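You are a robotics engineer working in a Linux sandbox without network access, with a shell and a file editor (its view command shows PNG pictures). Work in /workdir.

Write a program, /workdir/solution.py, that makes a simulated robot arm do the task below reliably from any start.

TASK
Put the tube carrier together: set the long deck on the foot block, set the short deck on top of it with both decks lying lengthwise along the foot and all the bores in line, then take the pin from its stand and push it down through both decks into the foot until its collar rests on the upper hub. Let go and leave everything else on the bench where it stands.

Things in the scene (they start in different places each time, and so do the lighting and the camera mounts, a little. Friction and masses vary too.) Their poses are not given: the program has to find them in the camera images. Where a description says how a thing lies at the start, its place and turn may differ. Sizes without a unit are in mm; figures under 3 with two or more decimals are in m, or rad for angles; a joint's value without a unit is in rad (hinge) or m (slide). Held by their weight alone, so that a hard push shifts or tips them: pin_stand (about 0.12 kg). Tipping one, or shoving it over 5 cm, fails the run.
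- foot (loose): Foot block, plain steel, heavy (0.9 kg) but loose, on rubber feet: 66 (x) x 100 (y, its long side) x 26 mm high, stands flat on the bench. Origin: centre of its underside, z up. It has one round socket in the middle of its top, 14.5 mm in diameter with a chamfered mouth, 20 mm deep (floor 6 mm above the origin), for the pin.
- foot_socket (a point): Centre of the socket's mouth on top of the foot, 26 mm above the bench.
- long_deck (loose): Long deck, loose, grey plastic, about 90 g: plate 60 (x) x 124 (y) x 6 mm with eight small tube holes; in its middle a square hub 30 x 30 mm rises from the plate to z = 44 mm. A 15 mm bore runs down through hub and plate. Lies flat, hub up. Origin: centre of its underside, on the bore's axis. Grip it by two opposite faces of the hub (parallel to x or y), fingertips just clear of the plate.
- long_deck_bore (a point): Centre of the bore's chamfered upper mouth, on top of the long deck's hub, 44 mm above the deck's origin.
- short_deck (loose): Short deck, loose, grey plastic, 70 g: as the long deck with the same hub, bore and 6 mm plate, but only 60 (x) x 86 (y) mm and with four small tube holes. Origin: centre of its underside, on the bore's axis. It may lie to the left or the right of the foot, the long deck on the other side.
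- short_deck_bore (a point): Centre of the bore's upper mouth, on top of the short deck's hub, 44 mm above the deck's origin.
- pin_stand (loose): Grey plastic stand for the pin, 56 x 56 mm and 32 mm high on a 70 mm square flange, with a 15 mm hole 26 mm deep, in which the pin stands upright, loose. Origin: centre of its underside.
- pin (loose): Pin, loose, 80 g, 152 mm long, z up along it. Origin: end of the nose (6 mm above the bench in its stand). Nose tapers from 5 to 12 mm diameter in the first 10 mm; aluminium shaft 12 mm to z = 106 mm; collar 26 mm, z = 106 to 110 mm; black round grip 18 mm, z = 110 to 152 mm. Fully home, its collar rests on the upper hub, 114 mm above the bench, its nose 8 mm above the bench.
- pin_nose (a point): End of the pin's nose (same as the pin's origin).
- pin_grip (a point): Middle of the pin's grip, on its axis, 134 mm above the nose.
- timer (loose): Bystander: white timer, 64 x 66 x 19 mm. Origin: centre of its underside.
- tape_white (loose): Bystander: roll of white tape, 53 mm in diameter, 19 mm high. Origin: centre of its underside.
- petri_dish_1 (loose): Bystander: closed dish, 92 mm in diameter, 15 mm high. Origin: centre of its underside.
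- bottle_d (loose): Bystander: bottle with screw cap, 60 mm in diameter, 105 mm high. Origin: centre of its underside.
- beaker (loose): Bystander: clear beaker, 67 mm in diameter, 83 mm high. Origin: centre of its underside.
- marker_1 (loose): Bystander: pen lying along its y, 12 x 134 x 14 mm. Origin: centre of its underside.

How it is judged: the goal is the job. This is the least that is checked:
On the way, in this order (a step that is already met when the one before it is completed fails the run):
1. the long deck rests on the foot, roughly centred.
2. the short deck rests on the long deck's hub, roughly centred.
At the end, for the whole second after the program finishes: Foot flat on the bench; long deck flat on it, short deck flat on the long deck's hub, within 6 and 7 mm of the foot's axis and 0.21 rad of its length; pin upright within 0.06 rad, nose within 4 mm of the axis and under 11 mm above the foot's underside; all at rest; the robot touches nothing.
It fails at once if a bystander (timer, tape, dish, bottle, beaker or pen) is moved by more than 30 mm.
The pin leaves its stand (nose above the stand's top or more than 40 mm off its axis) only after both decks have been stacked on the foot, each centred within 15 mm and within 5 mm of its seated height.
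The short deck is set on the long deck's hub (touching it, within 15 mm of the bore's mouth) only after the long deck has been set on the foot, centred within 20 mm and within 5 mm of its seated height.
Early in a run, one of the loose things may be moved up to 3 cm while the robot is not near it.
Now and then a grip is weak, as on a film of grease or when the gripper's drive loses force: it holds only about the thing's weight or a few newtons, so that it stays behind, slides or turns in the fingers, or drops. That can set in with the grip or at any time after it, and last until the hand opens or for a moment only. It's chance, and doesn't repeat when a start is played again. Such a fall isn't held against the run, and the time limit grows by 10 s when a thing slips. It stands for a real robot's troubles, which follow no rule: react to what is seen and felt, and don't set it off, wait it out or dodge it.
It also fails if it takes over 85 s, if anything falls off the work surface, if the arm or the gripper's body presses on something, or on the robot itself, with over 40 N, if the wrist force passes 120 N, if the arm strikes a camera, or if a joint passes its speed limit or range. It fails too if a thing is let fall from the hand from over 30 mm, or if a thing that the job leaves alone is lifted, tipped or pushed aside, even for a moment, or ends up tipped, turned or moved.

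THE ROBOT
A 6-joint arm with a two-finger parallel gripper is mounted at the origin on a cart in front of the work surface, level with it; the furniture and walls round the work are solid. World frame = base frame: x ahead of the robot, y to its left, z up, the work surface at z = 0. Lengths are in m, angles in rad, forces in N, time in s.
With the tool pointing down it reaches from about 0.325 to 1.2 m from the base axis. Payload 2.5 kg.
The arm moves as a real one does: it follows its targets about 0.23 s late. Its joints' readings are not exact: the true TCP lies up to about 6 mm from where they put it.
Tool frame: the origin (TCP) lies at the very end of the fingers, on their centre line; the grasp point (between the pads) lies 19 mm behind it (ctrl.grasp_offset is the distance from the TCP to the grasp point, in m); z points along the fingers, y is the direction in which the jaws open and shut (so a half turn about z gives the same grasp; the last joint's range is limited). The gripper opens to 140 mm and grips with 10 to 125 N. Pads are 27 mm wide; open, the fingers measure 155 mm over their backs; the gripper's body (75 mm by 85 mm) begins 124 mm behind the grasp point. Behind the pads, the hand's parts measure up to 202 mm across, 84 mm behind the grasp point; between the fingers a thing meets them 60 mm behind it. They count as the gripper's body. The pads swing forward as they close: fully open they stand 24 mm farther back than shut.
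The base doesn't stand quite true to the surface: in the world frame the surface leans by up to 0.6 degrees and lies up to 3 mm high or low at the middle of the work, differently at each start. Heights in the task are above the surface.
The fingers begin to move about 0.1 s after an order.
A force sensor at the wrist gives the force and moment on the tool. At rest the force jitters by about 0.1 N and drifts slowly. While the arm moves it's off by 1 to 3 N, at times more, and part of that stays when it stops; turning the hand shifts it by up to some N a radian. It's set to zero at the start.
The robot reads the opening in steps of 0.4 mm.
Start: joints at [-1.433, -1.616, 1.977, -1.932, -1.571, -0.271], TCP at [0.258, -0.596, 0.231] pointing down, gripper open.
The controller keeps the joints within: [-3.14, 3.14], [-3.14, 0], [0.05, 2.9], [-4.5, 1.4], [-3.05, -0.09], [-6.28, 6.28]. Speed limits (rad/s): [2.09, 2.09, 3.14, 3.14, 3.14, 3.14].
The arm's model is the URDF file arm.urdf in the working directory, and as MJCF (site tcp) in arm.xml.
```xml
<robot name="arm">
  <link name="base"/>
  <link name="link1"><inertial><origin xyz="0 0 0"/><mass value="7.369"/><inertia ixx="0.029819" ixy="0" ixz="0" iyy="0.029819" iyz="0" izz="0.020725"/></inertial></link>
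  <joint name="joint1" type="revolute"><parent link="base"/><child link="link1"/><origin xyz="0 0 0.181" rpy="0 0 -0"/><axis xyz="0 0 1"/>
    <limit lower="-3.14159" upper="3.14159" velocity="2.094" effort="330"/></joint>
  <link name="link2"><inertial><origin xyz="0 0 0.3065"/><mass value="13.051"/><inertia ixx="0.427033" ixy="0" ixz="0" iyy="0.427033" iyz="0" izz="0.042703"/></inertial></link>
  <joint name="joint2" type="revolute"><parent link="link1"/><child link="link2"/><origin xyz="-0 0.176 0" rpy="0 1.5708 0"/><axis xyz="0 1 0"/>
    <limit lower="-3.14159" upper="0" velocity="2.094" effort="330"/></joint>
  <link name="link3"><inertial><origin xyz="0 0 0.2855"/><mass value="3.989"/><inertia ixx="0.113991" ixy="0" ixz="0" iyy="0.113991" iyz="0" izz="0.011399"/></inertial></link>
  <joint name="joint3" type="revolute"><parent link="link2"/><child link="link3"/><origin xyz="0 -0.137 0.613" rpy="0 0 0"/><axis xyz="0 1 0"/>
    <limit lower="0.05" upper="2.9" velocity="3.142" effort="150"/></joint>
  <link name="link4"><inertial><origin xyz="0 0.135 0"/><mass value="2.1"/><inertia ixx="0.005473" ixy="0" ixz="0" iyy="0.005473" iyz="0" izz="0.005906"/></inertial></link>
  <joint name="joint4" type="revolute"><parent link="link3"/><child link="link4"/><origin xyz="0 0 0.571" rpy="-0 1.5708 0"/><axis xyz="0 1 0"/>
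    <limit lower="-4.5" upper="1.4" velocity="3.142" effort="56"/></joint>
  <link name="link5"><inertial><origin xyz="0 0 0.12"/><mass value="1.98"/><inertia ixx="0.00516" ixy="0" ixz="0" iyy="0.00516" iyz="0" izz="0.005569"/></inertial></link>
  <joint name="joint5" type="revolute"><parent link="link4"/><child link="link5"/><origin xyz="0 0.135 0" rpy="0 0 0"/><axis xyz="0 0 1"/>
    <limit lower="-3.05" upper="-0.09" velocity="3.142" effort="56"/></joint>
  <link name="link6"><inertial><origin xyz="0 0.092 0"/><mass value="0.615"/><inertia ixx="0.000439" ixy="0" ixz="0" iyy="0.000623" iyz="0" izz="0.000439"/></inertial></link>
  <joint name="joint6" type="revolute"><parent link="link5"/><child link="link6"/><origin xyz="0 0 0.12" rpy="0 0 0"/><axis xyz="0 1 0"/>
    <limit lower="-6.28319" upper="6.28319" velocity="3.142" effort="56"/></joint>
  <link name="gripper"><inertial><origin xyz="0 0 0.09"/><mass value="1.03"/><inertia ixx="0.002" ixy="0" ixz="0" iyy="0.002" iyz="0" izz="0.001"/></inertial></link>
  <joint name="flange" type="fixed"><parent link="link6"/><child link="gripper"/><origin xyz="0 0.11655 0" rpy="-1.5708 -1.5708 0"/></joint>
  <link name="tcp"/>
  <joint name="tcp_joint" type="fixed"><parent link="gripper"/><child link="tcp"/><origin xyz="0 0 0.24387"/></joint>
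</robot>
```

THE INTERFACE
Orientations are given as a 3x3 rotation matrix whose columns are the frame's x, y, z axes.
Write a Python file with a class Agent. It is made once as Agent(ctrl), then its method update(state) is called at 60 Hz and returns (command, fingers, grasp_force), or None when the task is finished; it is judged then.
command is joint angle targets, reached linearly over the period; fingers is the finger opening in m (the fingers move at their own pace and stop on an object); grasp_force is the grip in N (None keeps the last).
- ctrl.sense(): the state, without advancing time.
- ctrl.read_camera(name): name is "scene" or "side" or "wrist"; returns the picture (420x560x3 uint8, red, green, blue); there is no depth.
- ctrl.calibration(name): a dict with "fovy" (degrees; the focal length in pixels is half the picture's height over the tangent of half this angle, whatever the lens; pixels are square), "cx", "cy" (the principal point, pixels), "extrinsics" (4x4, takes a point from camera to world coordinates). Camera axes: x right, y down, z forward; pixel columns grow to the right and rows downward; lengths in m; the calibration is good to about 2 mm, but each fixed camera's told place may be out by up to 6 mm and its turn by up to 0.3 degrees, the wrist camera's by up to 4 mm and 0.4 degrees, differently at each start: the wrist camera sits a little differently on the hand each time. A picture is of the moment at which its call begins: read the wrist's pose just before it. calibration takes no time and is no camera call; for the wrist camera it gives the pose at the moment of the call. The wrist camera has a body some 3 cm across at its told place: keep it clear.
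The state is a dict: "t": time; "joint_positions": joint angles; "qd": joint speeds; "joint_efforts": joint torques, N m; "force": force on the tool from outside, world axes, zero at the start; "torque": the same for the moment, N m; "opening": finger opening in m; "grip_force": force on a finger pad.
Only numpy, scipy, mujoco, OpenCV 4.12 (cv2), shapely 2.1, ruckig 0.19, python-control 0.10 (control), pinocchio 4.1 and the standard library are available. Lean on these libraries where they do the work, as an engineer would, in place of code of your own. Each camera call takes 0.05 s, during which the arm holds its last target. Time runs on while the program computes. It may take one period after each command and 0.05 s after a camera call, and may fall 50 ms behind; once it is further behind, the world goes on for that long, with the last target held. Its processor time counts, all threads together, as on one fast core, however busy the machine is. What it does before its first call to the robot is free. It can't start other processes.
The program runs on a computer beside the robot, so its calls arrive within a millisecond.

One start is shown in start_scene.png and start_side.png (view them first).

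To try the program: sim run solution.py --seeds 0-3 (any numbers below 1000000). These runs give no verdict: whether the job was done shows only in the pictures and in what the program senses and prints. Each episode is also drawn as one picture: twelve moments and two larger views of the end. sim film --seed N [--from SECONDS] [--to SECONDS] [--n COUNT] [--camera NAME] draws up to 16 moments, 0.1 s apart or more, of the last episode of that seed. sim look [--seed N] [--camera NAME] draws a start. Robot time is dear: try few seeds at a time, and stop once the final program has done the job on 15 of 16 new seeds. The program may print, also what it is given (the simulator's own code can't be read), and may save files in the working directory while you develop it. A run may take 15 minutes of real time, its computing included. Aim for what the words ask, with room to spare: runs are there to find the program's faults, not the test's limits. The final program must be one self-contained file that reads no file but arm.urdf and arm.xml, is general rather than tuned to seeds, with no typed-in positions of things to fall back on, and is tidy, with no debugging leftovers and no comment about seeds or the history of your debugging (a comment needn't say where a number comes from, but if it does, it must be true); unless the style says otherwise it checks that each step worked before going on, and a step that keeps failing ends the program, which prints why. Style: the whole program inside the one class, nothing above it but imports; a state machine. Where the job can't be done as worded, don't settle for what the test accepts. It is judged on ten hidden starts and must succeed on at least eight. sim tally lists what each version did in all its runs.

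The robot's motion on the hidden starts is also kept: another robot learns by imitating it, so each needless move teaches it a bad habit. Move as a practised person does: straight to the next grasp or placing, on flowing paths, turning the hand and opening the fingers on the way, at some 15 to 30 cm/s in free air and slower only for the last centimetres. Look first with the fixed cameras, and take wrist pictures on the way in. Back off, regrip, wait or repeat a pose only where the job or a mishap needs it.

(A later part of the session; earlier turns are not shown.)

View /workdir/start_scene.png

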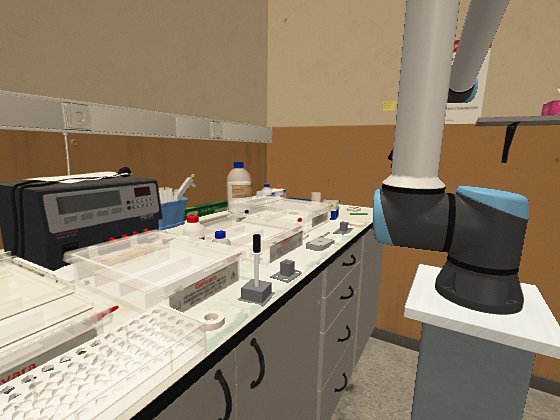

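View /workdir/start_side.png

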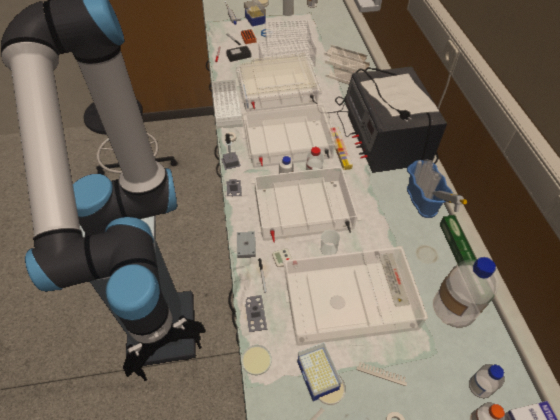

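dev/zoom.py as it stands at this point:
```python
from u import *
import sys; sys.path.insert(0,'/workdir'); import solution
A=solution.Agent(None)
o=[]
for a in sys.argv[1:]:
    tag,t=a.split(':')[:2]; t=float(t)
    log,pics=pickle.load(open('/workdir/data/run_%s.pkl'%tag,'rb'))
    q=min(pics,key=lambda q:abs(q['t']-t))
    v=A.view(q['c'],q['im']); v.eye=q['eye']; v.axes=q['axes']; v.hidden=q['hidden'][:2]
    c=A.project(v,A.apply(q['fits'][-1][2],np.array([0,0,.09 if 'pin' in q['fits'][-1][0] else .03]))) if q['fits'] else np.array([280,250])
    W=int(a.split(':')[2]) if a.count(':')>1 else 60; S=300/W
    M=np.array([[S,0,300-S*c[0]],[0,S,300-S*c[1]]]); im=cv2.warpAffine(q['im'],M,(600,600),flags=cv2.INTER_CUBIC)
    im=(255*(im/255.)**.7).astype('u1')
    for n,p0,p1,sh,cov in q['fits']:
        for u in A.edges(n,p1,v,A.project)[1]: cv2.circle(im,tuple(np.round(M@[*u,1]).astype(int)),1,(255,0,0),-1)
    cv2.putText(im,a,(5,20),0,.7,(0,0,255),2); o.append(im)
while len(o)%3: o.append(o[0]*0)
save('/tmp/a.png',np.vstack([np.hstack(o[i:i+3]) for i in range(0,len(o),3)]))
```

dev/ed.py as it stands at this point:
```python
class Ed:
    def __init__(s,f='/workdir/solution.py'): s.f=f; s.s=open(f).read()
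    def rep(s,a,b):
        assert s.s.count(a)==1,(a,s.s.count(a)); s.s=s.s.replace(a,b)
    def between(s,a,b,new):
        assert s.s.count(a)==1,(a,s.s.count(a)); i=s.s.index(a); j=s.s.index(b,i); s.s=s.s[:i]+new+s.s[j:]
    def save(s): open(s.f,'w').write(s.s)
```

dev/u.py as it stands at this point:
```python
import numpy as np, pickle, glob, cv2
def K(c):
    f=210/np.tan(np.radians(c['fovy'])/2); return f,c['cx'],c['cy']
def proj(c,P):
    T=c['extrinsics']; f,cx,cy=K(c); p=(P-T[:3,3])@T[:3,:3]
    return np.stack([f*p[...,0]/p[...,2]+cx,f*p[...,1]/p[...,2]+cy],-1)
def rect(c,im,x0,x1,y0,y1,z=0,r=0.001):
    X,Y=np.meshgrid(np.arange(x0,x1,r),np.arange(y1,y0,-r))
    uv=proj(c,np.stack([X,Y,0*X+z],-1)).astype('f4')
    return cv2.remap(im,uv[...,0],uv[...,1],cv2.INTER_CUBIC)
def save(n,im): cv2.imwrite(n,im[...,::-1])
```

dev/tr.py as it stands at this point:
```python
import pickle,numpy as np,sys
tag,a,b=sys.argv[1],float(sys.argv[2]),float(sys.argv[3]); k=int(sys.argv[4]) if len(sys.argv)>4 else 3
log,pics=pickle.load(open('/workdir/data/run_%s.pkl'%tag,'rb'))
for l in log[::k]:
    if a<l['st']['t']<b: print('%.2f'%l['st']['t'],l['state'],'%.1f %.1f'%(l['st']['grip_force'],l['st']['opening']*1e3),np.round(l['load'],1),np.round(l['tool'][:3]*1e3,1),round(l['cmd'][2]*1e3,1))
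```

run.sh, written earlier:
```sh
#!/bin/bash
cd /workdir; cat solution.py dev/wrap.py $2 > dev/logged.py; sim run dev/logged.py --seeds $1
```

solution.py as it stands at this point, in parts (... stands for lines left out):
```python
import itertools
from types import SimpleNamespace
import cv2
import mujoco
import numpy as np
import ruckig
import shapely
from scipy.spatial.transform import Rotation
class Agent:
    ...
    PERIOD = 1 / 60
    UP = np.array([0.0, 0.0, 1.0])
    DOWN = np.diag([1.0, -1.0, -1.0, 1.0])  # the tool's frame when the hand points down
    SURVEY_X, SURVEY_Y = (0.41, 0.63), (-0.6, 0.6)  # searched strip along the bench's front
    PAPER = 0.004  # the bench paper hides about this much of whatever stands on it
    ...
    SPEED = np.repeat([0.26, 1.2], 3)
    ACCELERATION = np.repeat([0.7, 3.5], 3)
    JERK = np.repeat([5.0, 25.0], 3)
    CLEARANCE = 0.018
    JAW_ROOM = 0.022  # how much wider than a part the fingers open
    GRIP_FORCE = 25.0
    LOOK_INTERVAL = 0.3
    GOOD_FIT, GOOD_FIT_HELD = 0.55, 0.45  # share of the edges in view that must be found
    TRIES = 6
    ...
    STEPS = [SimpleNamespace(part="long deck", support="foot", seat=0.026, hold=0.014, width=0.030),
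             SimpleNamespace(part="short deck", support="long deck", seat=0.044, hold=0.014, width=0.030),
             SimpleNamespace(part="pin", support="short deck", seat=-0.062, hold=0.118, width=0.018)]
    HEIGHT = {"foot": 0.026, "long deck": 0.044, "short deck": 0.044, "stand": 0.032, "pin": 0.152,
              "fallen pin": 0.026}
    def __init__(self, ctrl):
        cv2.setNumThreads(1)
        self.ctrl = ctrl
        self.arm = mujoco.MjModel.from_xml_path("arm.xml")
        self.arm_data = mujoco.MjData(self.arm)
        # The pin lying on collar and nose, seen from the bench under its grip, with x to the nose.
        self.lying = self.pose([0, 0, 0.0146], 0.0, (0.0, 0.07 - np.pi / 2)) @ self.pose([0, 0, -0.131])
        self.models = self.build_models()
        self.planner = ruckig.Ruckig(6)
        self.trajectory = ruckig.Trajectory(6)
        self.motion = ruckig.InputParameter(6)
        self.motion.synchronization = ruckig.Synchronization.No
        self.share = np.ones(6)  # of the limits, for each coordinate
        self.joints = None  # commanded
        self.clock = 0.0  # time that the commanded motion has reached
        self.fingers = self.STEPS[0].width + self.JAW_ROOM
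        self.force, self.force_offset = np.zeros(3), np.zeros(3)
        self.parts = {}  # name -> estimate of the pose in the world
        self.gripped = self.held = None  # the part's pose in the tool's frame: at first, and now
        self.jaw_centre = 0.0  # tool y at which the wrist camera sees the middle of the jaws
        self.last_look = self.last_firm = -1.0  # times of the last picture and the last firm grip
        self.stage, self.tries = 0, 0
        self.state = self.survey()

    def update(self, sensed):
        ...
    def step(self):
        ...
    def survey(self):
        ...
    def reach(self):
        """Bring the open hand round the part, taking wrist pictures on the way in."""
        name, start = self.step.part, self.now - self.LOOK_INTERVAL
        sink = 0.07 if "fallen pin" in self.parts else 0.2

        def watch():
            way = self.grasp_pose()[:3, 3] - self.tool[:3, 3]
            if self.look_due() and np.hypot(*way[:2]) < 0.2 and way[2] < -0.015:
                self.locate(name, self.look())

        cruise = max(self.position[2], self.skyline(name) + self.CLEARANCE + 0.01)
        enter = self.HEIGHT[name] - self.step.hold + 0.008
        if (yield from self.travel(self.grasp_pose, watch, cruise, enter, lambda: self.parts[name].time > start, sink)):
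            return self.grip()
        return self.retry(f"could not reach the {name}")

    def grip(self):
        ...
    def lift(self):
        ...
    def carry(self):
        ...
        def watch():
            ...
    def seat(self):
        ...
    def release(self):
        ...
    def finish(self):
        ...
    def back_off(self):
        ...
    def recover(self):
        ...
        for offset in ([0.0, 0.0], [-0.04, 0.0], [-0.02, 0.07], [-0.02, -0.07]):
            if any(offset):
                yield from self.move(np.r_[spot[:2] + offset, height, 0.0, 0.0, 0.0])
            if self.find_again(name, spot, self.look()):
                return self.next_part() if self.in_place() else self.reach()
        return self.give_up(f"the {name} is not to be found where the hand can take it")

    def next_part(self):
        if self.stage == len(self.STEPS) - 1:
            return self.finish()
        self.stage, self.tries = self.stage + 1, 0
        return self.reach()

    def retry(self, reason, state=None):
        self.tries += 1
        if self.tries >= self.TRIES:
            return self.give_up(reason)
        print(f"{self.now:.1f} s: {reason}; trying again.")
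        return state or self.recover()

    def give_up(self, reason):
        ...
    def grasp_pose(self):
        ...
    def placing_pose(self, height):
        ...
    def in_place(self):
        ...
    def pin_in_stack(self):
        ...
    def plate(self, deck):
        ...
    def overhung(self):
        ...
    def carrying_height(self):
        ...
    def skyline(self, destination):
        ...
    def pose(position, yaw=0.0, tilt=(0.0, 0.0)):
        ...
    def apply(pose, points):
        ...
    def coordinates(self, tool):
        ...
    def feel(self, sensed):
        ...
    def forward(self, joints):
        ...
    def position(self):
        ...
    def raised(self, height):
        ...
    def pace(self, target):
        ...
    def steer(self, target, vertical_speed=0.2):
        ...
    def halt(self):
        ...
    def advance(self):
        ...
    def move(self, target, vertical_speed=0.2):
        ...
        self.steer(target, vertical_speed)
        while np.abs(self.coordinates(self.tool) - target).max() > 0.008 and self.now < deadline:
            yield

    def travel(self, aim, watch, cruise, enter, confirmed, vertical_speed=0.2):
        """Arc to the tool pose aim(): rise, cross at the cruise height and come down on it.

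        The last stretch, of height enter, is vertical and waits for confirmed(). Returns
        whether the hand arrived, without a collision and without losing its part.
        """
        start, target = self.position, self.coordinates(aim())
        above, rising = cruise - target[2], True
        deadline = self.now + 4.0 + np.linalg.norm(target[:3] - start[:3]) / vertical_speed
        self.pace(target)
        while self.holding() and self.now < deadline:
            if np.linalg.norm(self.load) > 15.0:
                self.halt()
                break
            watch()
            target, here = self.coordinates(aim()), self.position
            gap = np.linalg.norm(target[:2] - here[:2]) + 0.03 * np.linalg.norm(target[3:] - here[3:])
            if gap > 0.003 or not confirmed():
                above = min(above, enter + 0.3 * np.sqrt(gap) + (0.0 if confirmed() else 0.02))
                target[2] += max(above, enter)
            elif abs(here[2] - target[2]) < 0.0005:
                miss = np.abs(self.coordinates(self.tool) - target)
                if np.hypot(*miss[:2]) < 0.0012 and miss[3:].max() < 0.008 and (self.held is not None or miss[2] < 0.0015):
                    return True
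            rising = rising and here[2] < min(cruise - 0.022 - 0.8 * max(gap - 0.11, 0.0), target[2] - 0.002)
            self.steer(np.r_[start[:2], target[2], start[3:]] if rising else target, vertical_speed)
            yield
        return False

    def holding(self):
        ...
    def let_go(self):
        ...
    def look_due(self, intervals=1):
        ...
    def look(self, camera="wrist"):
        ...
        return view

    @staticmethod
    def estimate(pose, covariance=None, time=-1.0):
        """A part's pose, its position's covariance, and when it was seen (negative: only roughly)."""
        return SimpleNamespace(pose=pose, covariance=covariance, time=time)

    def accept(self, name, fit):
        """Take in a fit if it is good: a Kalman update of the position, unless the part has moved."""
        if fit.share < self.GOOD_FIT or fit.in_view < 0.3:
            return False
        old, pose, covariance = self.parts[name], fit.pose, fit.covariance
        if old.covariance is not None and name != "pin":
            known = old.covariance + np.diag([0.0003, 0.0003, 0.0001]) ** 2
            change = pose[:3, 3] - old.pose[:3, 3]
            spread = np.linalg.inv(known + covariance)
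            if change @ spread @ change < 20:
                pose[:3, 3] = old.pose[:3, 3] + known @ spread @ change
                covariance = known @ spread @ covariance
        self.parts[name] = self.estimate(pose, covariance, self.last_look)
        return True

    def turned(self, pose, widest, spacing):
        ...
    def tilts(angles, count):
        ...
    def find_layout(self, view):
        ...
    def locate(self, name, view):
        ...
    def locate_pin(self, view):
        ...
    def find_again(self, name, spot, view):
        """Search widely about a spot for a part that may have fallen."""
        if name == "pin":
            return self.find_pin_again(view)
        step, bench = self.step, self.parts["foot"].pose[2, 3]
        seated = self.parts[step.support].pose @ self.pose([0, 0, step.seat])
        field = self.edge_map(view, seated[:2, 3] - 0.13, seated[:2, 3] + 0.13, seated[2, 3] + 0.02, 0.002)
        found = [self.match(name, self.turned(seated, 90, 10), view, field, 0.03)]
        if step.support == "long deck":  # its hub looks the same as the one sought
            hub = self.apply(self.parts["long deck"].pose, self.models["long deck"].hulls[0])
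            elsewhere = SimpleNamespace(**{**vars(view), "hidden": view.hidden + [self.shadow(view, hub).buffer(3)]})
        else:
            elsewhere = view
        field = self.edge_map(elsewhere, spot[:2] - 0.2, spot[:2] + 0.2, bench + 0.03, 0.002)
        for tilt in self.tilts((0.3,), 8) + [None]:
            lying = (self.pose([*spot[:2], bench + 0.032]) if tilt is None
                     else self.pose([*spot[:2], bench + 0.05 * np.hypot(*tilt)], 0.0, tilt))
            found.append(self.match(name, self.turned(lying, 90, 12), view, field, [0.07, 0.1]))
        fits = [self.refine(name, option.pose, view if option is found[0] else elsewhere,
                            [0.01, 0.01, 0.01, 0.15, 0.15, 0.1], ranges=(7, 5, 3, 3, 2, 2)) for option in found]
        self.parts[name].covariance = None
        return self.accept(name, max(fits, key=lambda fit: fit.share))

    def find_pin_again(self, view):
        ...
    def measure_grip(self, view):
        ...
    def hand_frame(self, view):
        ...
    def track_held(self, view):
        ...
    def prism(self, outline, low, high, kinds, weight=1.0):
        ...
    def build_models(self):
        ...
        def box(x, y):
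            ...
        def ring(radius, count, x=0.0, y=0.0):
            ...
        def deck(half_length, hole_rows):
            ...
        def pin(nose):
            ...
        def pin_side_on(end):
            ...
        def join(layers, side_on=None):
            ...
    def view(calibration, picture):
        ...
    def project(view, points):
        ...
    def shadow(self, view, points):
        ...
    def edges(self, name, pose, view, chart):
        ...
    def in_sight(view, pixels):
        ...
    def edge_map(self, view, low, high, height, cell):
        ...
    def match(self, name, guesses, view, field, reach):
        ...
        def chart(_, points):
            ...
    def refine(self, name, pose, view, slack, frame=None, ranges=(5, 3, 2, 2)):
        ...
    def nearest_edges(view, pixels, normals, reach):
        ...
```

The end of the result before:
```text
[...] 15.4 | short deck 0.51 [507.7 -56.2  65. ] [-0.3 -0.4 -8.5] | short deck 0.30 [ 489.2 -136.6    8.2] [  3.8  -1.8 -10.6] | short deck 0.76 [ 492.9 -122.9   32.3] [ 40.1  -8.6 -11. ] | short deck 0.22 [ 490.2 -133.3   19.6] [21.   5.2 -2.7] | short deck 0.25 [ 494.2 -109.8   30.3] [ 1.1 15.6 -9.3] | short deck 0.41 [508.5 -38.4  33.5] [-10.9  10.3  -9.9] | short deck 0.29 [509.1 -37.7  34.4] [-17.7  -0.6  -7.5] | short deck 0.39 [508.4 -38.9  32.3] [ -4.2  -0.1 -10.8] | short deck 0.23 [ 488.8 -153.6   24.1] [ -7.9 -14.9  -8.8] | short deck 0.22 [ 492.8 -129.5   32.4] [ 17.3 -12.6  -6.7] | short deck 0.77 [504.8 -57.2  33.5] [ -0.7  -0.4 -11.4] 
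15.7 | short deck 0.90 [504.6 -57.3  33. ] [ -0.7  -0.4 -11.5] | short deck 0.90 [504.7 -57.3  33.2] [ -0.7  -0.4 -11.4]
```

```bash
cd /workdir && sim film --seed 10 --from 12.3 --to 13.3 --n 4 --camera wrist; sim film --seed 10 --from 12.3 --to 13.3 --n 4 --camera scene; python dev/zoom.py 9729:13.6 9729:14.5 9729:15.4; python -c "
import cv2,glob
for f in sorted(glob.glob('pics/part_*_10.png')): print(f,cv2.imread(f).shape)"
```

View /tmp/a.png

```text
picture: /workdir/pics/part_2_10.png
picture: /workdir/pics/part_3_10.png
pics/part_0_10.png (675, 1200, 3)
pics/part_1_10.png (675, 1200, 3)
pics/part_2_10.png (900, 1200, 3)
pics/part_3_10.png (900, 1200, 3)
```

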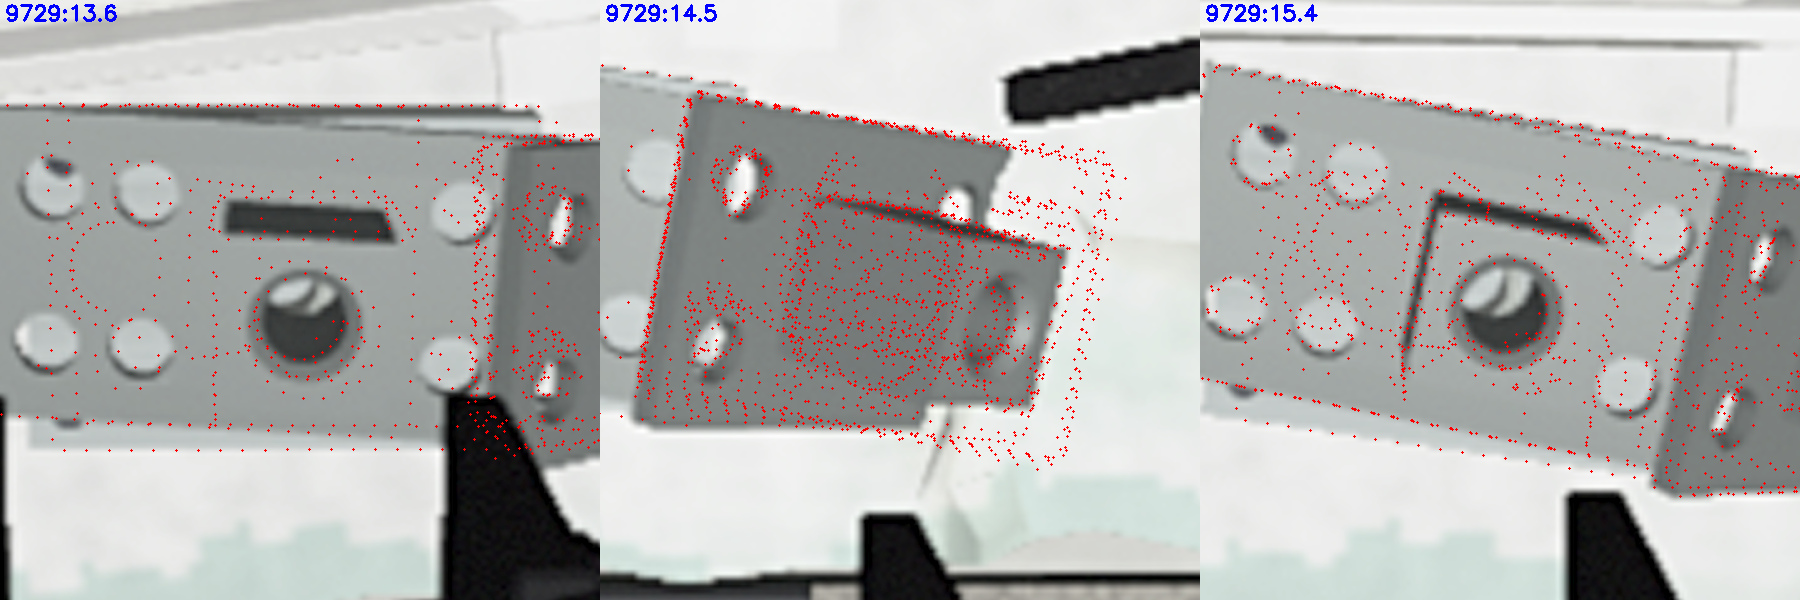

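View /workdir/pics/part_2_10.png

View /workdir/pics/part_3_10.png

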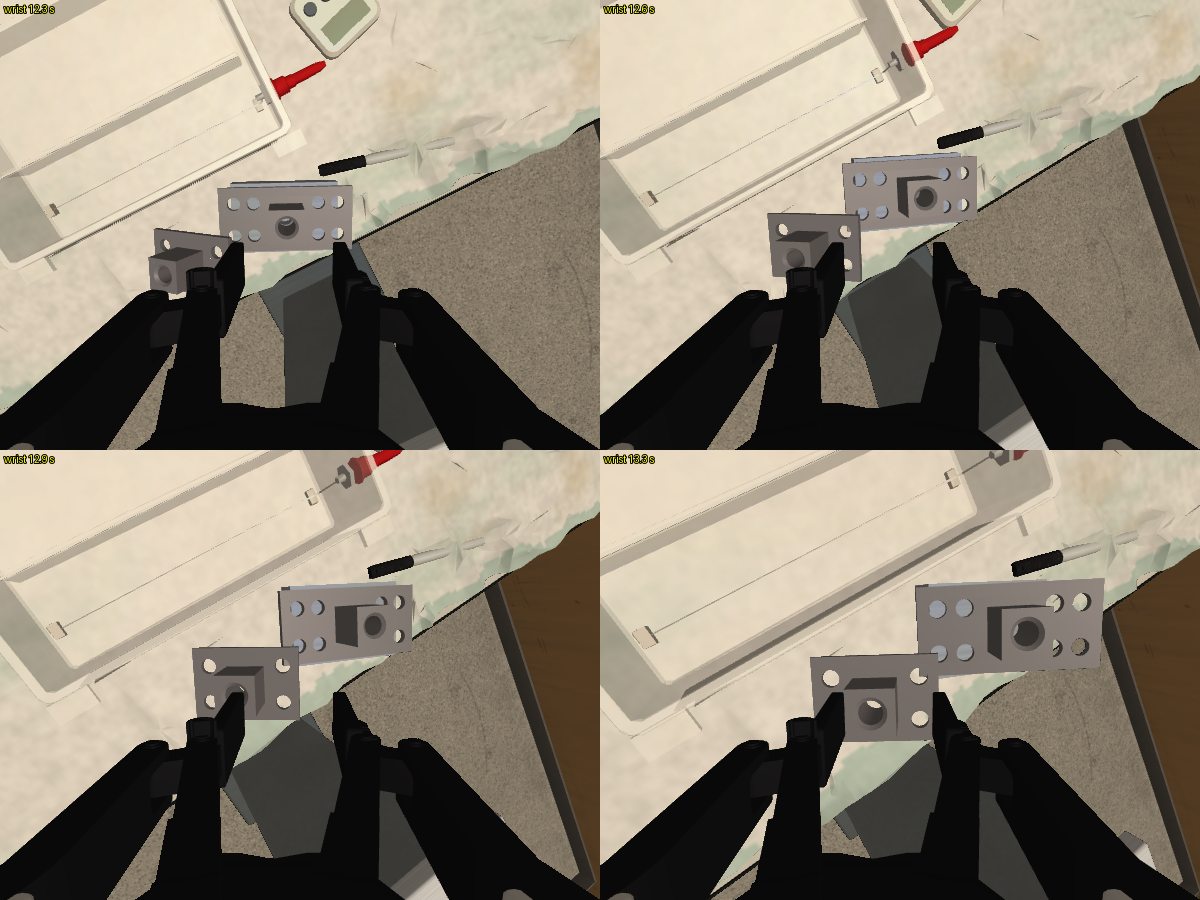

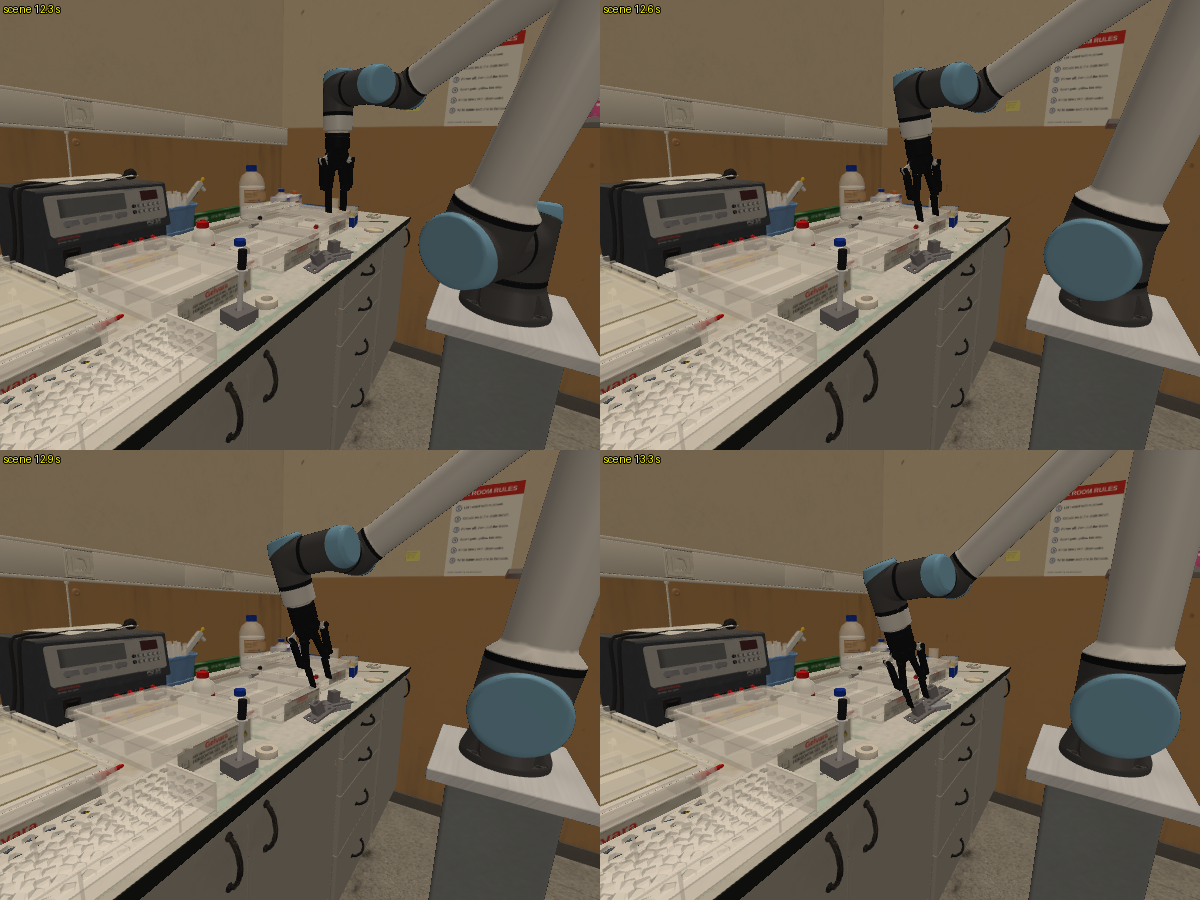

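```bash
cd /workdir && cp solution.py dev/v10.py && cd dev && cat > e20.py <<'EOF'
from ed import Ed
e=Ed()
e.rep('''        sink = 0.07 if "fallen pin" in self.parts else 0.2
''','''        sink = 0.06 if self.tries else 0.2  # after a mishap the part may lie awkwardly
''')
e.rep('''        The last stretch, of height enter, is vertical and waits for confirmed(). Returns
        whether the hand arrived, without a collision and without losing its part.
''','''        The last stretch, of height enter, waits for confirmed() and runs down the plane of the
        pads. Returns whether the hand arrived, without a collision and without losing its part.
''')
e.between('''            target, here = self.coordinates(aim()), self.position
''','''            rising = rising''','''            goal, here = aim(), self.position
            target, jaws = self.coordinates(goal), goal[:3, 1]
            slant = -jaws[2] * jaws[:2] / (1 - jaws[2] ** 2)
            entry = shapely.LineString([target[:2], target[:2] + enter * slant])
            gap = entry.distance(shapely.Point(here[:2])) + 0.03 * np.linalg.norm(target[3:] - here[3:])
            miss = np.abs(self.coordinates(self.tool) - target)
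            target[:2] += slant * np.clip(here[2] + 0.2 * self.motion.current_velocity[2] - target[2], 0.0, enter)
            if gap > 0.003 or not confirmed():
                above = min(above, enter + 0.3 * np.sqrt(gap) + (0.0 if confirmed() else 0.02))
                target[2] += max(above, enter)
            elif (abs(here[2] - target[2]) < 0.0005 and np.hypot(*miss[:2]) < 0.0012 and miss[3:].max() < 0.008
                  and (self.held is not None or miss[2] < 0.0015)):
                return True
''')
e.rep('''        if fit.share < self.GOOD_FIT or fit.in_view < 0.3:
            return False
''','''        if not self.credible(name, fit):
            return False
''')
e.rep('''    def accept(self, name, fit):
        """Take in a fit if it is good: a''','''    def credible(self, name, fit):
        """Whether a fit is good, and is not the long deck mistaken for the short one."""
        return (fit.share > self.GOOD_FIT and fit.in_view > 0.3 and
                (name != "short deck" or np.linalg.norm(fit.pose[:3, 3] - self.parts["long deck"].pose[:3, 3]) > 0.038))

    def accept(self, name, fit):
        """Take in a credible fit: a''')
e.rep('''self.tilts((0.3,), 8) + [None]''','''self.tilts((0.3, 0.65), 8) + [None]''')
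e.rep('''        return self.accept(name, max(fits, key=lambda fit: fit.share))
''','''        return self.accept(name, max(fits, key=lambda fit: fit.share * self.credible(name, fit)))
''')
e.save()
EOF
python e20.py; cd ..; python dev/replay.py 9729 | sed -n 28,44p; cat dev/t4.py; ls data
```

```text
15.4 recover short deck [493.4, -121.5, 35.1] [41.4, -8.8, -11.1] [0.5, 0.36, 0.76, 0.22, 0.23, 0.21, 0.38, 0.32, 0.29, 0.32, 0.78, 0.27, 0.17, 0.38, 0.39, 0.25, 0.33, 0.28, 0.77] 925ms
15.7 reach short deck [493.3, -121.5, 34.9] [41.4, -8.8, -11.1] [0.79, 0.8] 24ms
16.0 reach short deck [493.2, -121.7, 34.7] [41.5, -8.8, -11.0] [0.75, 0.75] 24ms
16.3 reach short deck [493.3, -122.0, 34.7] [41.4, -8.8, -11.1] [0.76, 0.76] 24ms
16.6 reach short deck [493.5, -122.1, 34.7] [41.4, -8.8, -11.1] [0.8, 0.8] 25ms
17.2 lift short deck H [0.0, -0.3, -14.9] [0.1, -0.1, -0.1] sup [503.1, -54.0, 31.7] [-0.1, -0.1, -8.1] [0.95, 0.25, 0.19] 34ms
17.6 lift short deck H [0.1, -0.3, -15.0] [0.1, -0.2, -0.1] sup [503.1, -54.0, 31.7] [-0.1, -0.1, -8.1] [0.95, 0.08, 0.0] 31ms
17.9 carry short deck H [0.1, -0.3, -15.1] [0.2, -0.2, -0.1] sup [503.1, -54.0, 31.7] [-0.1, -0.1, -8.1] [0.94, 0.21, 0.0] 31ms
18.2 carry short deck H [0.1, -0.3, -15.2] [0.2, -0.3, -0.1] sup [503.1, -54.0, 31.7] [-0.1, -0.1, -8.1] [0.91, 0.27, 0.12] 32ms
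20.5 release short deck [503.0, -53.9, 68.8] [0.0, 0.0, -8.1] [0.24, 0.1] 21ms
20.5 release short deck [503.0, -53.9, 68.8] [0.0, 0.0, -8.1] [0.26, 0.1] 21ms
21.0 recover short deck [503.0, -53.9, 68.8] [0.0, 0.0, -8.1] [0.43, 0.2, 0.47, 0.2, 0.25, 0.26, 0.25, 0.27, 0.29, 0.19, 0.37, 0.19, 0.2, 0.13, 0.28, 0.18, 0.25, 0.22, 0.32] 895ms
21.9 recover short deck [503.0, -53.9, 68.8] [0.0, 0.0, -8.1] [0.32, 0.31, 0.53, 0.23, 0.28, 0.3, 0.28, 0.2, 0.41, 0.26, 0.44, 0.24, 0.34, 0.13, 0.24, 0.21, 0.2, 0.15, 0.34] 924ms
22.8 recover short deck [503.0, -53.9, 68.8] [0.0, 0.0, -8.1] [0.4, 0.38, 0.36, 0.21, 0.2, 0.21, 0.41, 0.22, 0.22, 0.3, 0.33, 0.18, 0.13, 0.19, 0.24, 0.19, 0.19, 0.18, 0.16] 927ms
23.9 recover short deck [503.0, -53.9, 68.8] [0.0, 0.0, -8.1] [0.47, 0.27, 0.46, 0.3, 0.27, 0.25, 0.28, 0.32, 0.29, 0.29, 0.34, 0.29, 0.16, 0.29, 0.25, 0.22, 0.18, 0.2, 0.42] 777ms
from u import *
import sys,time; sys.path.insert(0,'/workdir'); import solution
A=solution.Agent(None)
for f in sorted(glob.glob('/workdir/data/start_*.pkl')):
    d=pickle.load(open(f,'rb')); t=time.process_time(); r=A.find_layout(A.view(*d['side'])); print('%.2f'%(time.process_time()-t),{n:np.round(p[:2,3],3).tolist() for n,p in r.items()})
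fly_1799218563816.pkl
fly_1799218565113.pkl
old
old2
run_21140.pkl
run_3836.pkl
run_68626.pkl
run_9729.pkl
start_1799218372531.pkl
start_1799218375911.pkl
start_1799218376485.pkl
start_1799218376532.pkl
start_1799218382879.pkl
start_1799218387038.pkl
```

```bash
cd /workdir && cat > dev/t9.py <<'EOF'
from u import *
import sys,time,os,itertools; os.chdir('/workdir'); sys.path.insert(0,'/workdir'); import solution
class R(solution.Agent):
    def match(s,n,*a):
        r=super().match(n,*a)
        if a[-1] is not None and np.ndim(a[-1])==0: s.o.setdefault(n,[]).append(r)
        return r
A=R(None); seen=set()
V=[pickle.load(open(f,'rb'))['side'] for f in sorted(glob.glob('data/start_*.pkl'))]
for f in sorted(glob.glob('data/**/run_*.pkl',recursive=True)):
    p=pickle.load(open(f,'rb'))[1][0]; V.append((p['c'],p['im']))
for c,im in V:
    k=int(abs(c['extrinsics'][0,3])*1e7%1e5)
    if k in seen: continue
    seen.add(k); A.o={}; A.find_layout(A.view(c,im))
    L=[l for l in itertools.product(*A.o.values()) if all(np.linalg.norm(a.pose[:2,3]-b.pose[:2,3])>.06 for a,b in itertools.combinations(l,2))]
    L.sort(key=lambda l:-sum(o.score for o in l)); b=L[0]
    alt=next(l for l in L if max(np.linalg.norm(x.pose[:2,3]-y.pose[:2,3]) for x,y in zip(l,b))>.03)
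    print(k,[(round(o.score,2),np.round(o.pose[:2,3],2).tolist()) for o in b].__repr__().replace('np.float64',''),'margin %.2f'%(sum(o.score for o in b)-sum(o.score for o in alt)),[int(np.linalg.norm(x.pose[:2,3]-y.pose[:2,3])>.03) for x,y in zip(alt,b)])
EOF
python dev/t9.py; dev/run.sh 10,12 dev/d3.py
```

```text
55342 [((0.46), [0.49, -0.04]), ((0.53), [0.54, -0.43]), ((0.46), [0.48, 0.09]), ((0.36), [0.49, 0.38])] margin 0.25 [0, 1, 1, 0]
31114 [((0.33), [0.48, -0.14]), ((0.53), [0.5, -0.4]), ((0.41), [0.48, 0.05]), ((0.41), [0.49, 0.44])] margin 0.18 [0, 1, 1, 0]
70732 [((0.34), [0.48, -0.08]), ((0.45), [0.49, -0.34]), ((0.48), [0.49, 0.13]), ((0.43), [0.48, 0.4])] margin 0.20 [0, 1, 1, 0]
70006 [((0.3), [0.46, -0.03]), ((0.48), [0.5, 0.14]), ((0.55), [0.48, -0.39]), ((0.36), [0.49, 0.45])] margin 0.24 [0, 1, 1, 0]
22698 [((0.34), [0.48, -0.09]), ((0.53), [0.53, -0.38]), ((0.46), [0.46, 0.21]), ((0.39), [0.48, 0.44])] margin 0.24 [0, 1, 1, 0]
65592 [((0.45), [0.47, 0.03]), ((0.44), [0.5, 0.17]), ((0.5), [0.49, -0.35]), ((0.4), [0.48, 0.4])] margin 0.16 [0, 1, 1, 0]
19925 [((0.34), [0.47, 0.04]), ((0.54), [0.49, -0.38]), ((0.48), [0.47, 0.17]), ((0.41), [0.48, 0.45])] margin 0.24 [0, 1, 1, 0]
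34787 [((0.37), [0.47, -0.05]), ((0.48), [0.48, 0.13]), ((0.48), [0.55, -0.32]), ((0.35), [0.47, 0.43])] margin 0.17 [1, 0, 0, 0]
90448 [((0.35), [0.49, -0.17]), ((0.43), [0.49, 0.16]), ((0.56), [0.5, -0.48]), ((0.44), [0.5, 0.44])] margin 0.21 [0, 1, 0, 0]
91172 [((0.35), [0.48, -0.05]), ((0.41), [0.47, 0.13]), ((0.44), [0.47, -0.36]), ((0.36), [0.48, 0.39])] margin 0.20 [0, 1, 1, 0]
21140 [((0.42), [0.46, -0.13]), ((0.47), [0.48, 0.08]), ((0.57), [0.52, -0.34]), ((0.45), [0.47, 0.33])] margin 0.23 [0, 1, 1, 0]
3836 [((0.38), [0.48, -0.06]), ((0.43), [0.54, -0.27]), ((0.41), [0.49, 0.14]), ((0.32), [0.48, 0.42])] margin 0.23 [0, 1, 1, 0]
68626 [((0.29), [0.48, -0.04]), ((0.46), [0.5, 0.23]), ((0.33), [0.49, -0.23]), ((0.34), [0.48, 0.36])] margin 0.13 [0, 0, 1, 0]
9729 [((0.33), [0.48, -0.06]), ((0.48), [0.48, 0.13]), ((0.55), [0.54, -0.34]), ((0.36), [0.46, 0.44])] margin 0.10 [1, 0, 0, 0]
seed 10: ran (29.69 s, 0.72 s of it while the program computed)
  peaks (forces smoothed over 0.04 s; joint_speed as a share of its limit): {'wrist_N': 17.02, 'joint_speed': 0.49}
  printed:
    drop plan (1, 0.16)
    tag 3836
    dropping at 10.5, 0.158 from the foot
    10.8 s: the short deck slipped out of the fingers; trying again.
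    The tube carrier is assembled.
    reach@0.0 grip@3.2 lift@3.4 carry@3.8 seat@5.5 [left -0.6] release@6.3 [off -0.1 -0.1 -0.6 yaw -0.00] reach@6.8 grip@9.2 lift@9.4 carry@9.8 recover@10.8 [off -44.0 92.0 -53.0 yaw 0.04] reach@11.9 grip@15.1 lift@15.3 carry@15.7 seat@17.0 [left 0.7] release@17.6 [off 0.3 0.0 0.8 yaw -0.00] reach@18.1 grip@21.2 lift@21.5 carry@22.0 seat@24.6 [left 0.7] release@26.8 [off 0.2 0.1 0.9 yaw -0.00] finish@27.4 None@28.0
    min grip [25, 0, 26] max side load in pin seat 1.2
seed 12: ran (32.34 s, 0.57 s of it while the program computed)
  peaks (forces smoothed over 0.04 s; joint_speed as a share of its limit): {'wrist_N': 18.75, 'joint_speed': 0.44}
  printed:
    drop plan (1, 0.12)
    tag 9729
    dropping at 12.3, 0.119 from the foot
    12.8 s: the short deck slipped out of the fingers; trying again.
    The tube carrier is assembled.
    reach@0.0 grip@4.6 lift@4.8 carry@5.2 seat@6.9 [left 0.5] release@7.6 [off 0.2 0.0 0.6 yaw 0.00] reach@8.1 grip@10.6 lift@10.8 carry@11.2 recover@12.8 [off -2.6 -69.6 -41.0 yaw 0.03] reach@14.8 grip@17.7 lift@17.9 carry@18.3 seat@19.7 [left -0.0] release@20.5 [off 0.3 0.0 0.2 yaw -0.00] reach@21.0 grip@24.2 lift@24.5 carry@25.0 seat@27.7 [left 1.1] release@29.9 [off 0.1 -0.3 2.3 yaw -0.00] finish@30.4 None@31.0
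    min grip [24, 0, 26] max side load in pin seat 2.2
seed 10 drawn, picture: /workdir/pics/film_40_10.png
seed 12 drawn, picture: /workdir/pics/film_40_12.png
2 run
```

View /workdir/pics/film_40_12.png

```bash
cd /workdir && awk 'length>118{print FILENAME": "FNR": "length": "$0}' solution.py; python -m pyflakes solution.py 2>&1 | head; for n in $(grep -oP '(?<=def )\w+' solution.py); do c=$(grep -c "self\.$n\b" solution.py); [ $c = 0 ] && echo unused $n; done; python dev/tr.py 9729 23 25.2 0.1 | head -40
```

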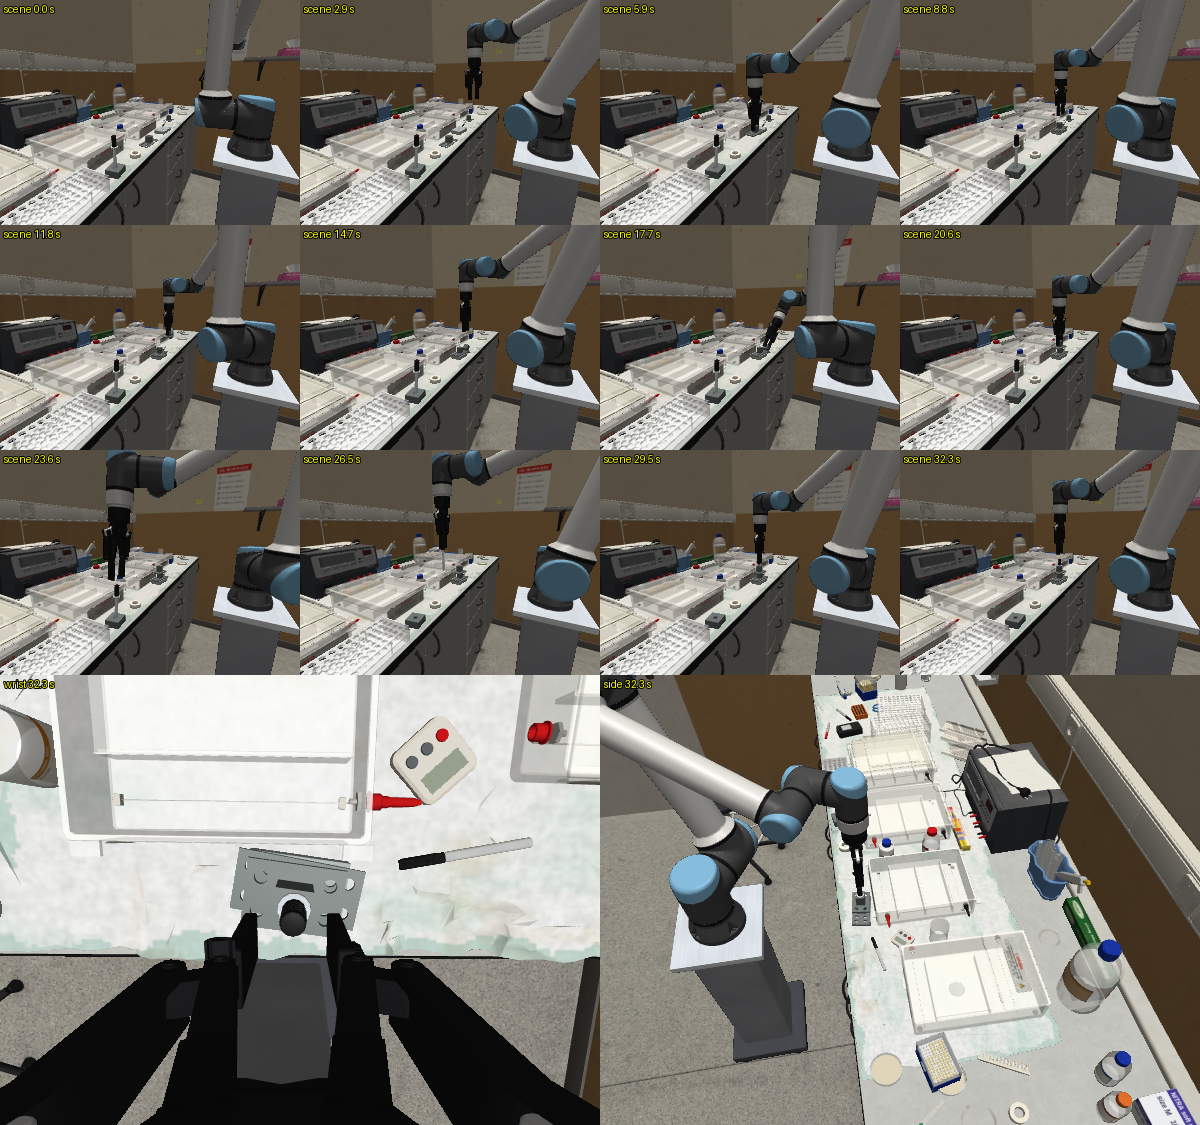

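```text
solution.py: 113: 120:         if (yield from self.travel(self.grasp_pose, watch, cruise, enter, lambda: self.parts[name].time > start, sink)):
solution.py: 493: 120:                 (name != "short deck" or np.linalg.norm(fit.pose[:3, 3] - self.parts["long deck"].pose[:3, 3]) > 0.038))
solution.py: 642: 120:         name, slack, swings = self.step.part, [0.0002, 0.0003, 0.003, 0.005, 0.02, 0.005], (0, -0.06, 0.06, -0.15, 0.15)
unused __init__
unused update
unused watch
unused watch
unused box
unused ring
unused deck
unused pin
unused pin_side_on
unused join
unused chart
Traceback (most recent call last):
  File "/workdir/dev/tr.py", line 2, in <module>
    tag,a,b=sys.argv[1],float(sys.argv[2]),float(sys.argv[3]); k=int(sys.argv[4]) if len(sys.argv)>4 else 3
                                                                 ~~~^^^^^^^^^^^^^
ValueError: invalid literal for int() with base 10: '0.1'
```

```bash
cd /workdir/dev && cat > e21.py <<'EOF'
from ed import Ed
e=Ed()
e.rep('''        cruise = max(self.position[2], self.skyline(name) + self.CLEARANCE + 0.01)
''','''        def seen():
            return self.parts[name].time > start

        cruise = max(self.position[2], self.skyline(name) + self.CLEARANCE + 0.01)
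''')
e.rep("enter, lambda: self.parts[name].time > start, sink)","enter, seen, sink)")
e.between('''        return (fit.share > self.GOOD_FIT and fit.in_view > 0.3 and
''','''
    def accept''','''        if name == "short deck" and np.linalg.norm((fit.pose - self.parts["long deck"].pose)[:3, 3]) < 0.038:
            return False
        return fit.share > self.GOOD_FIT and fit.in_view > 0.3
''')
e.rep('''        name, slack, swings = self.step.part, [0.0002, 0.0003, 0.003, 0.005, 0.02, 0.005], (0, -0.06, 0.06, -0.15, 0.15)
        held = view.tool @ self.held
''','''        name, held = self.step.part, view.tool @ self.held
        slack, swings = [0.0002, 0.0003, 0.003, 0.005, 0.02, 0.005], (0, -0.06, 0.06, -0.15, 0.15)
''')
e.rep('''        self.force, self.force_offset = np.zeros(3), np.zeros(3)
''','''        self.sensed = self.now = self.tool = self.load = None  # latest readings, see feel()
        self.force, self.force_offset = np.zeros(3), np.zeros(3)
''')
e.rep('''            target[:2] += slant * np.clip(here[2] + 0.2 * self.motion.current_velocity[2] - target[2], 0.0, enter)
''','''            height_soon = here[2] - target[2] + 0.2 * self.motion.current_velocity[2]
            target[:2] += slant * np.clip(height_soon, 0.0, enter)
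''')
e.rep('''    def next_part(self):
''','''    def next_part(self):
        """Go on to the next part, or finish after the last."""
''')
e.rep('''    def retry(self, reason, state=None):
''','''    def retry(self, reason, state=None):
        """Count a failed check and go on to the given state (default: recover), unless out of tries."""
''')
e.save()
EOF
python e21.py; cd ..; python dev/tr.py 9729 23 25.2 6 | head -30; md5sum solution.py; sim run solution.py --seeds 100-103
```

```text
23.02 reach 0.0 51.9 [1.1 1.5 0.6] [465.7 339.8 187.9] 188.0
23.12 reach 0.0 51.9 [-0.6  0.8  1.3] [466.9 363.2 188.1] 188.0
23.23 reach 0.0 51.9 [-0.8  1.8  1. ] [468.2 386.7 188.1] 188.0
23.38 reach 0.0 51.9 [0.3 0.9 0.3] [468.5 411.5 188. ] 184.2
23.48 reach 0.0 51.9 [0.  0.7 0.1] [468.4 420.2 187.2] 173.9
23.62 reach 0.0 51.9 [ 0.4 -0.1 -0.3] [468.3 425.8 179.7] 153.0
23.73 reach 0.0 51.9 [ 0.5 -1.4  0.6] [468.2 427.6 170.3] 136.0
23.82 reach 0.0 51.9 [-0.1 -0.2 -0.2] [468.2 429.4 156.4] 127.8
23.98 reach 0.0 51.9 [-0.4  0.2 -0.8] [467.9 430.4 137.9] 125.6
24.07 reach 0.0 51.9 [ 0.1  0.3 -0.8] [467.7 430.6 131.2] 125.6
24.18 reach 0.0 51.9 [-0.3 -0.1 -0.2] [467.7 430.7 127.9] 125.6
24.27 grip 0.0 51.9 [-0.1 -0.4 -0. ] [467.7 430.8 126.5] 125.6
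24.38 grip 0.0 42.1 [ 0.2 -0.2 -0.1] [467.7 430.8 126. ] 125.6
24.48 grip 8.6 17.3 [-0.3 -0.4  1.1] [467.8 430.8 125.7] 125.6
24.62 lift 25.9 16.5 [ 0.1 -0.6  1.6] [467.8 430.8 125.7] 128.4
24.73 lift 25.7 16.5 [ 0.2 -0.3 -0.8] [467.7 430.8 126.1] 137.5
24.82 lift 25.7 16.5 [-0.3  0.3 -1.7] [467.5 430.7 129.2] 153.4
24.93 lift 25.7 16.5 [ 0.2  0.8 -2.2] [467.5 430.7 137.1] 173.0
25.07 carry 25.7 16.5 [-1.  -0.6 -0.7] [467.9 430.9 158.2] 203.0
25.18 carry 25.7 16.5 [ 0.2  1.2 -2.4] [468.  430.6 174.4] 222.9
9d1a0b51aa29e6de2dc99a406c056a40  solution.py
seed 100: ran (25.95 s, 0.18 s of it while the program computed)
  peaks (forces smoothed over 0.04 s; joint_speed as a share of its limit): {'wrist_N': 18.55, 'joint_speed': 0.31}
  printed:
    The tube carrier is assembled.
seed 101: ran (24.3 s, 0.17 s of it while the program computed)
  peaks (forces smoothed over 0.04 s; joint_speed as a share of its limit): {'wrist_N': 17.48, 'joint_speed': 0.29}
  printed:
    The tube carrier is assembled.
seed 102: ran (24.97 s, 0.16 s of it while the program computed)
  peaks (forces smoothed over 0.04 s; joint_speed as a share of its limit): {'wrist_N': 25.62, 'joint_speed': 0.38}
  printed:
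    4.1 s: the long deck did not come up with the hand; trying again.
    The tube carrier is assembled.
seed 103: ran (26.35 s, 0.15 s of it while the program computed)
  peaks (forces smoothed over 0.04 s; joint_speed as a share of its limit): {'wrist_N': 19.31, 'joint_speed': 0.33}
  printed:
    The tube carrier is assembled.
seed 100 drawn, picture: /workdir/pics/film_44_100.png
seed 101 drawn, picture: /workdir/pics/film_44_101.png
seed 102 drawn, picture: /workdir/pics/film_44_102.png
seed 103 drawn, picture: /workdir/pics/film_44_103.png
4 run
```

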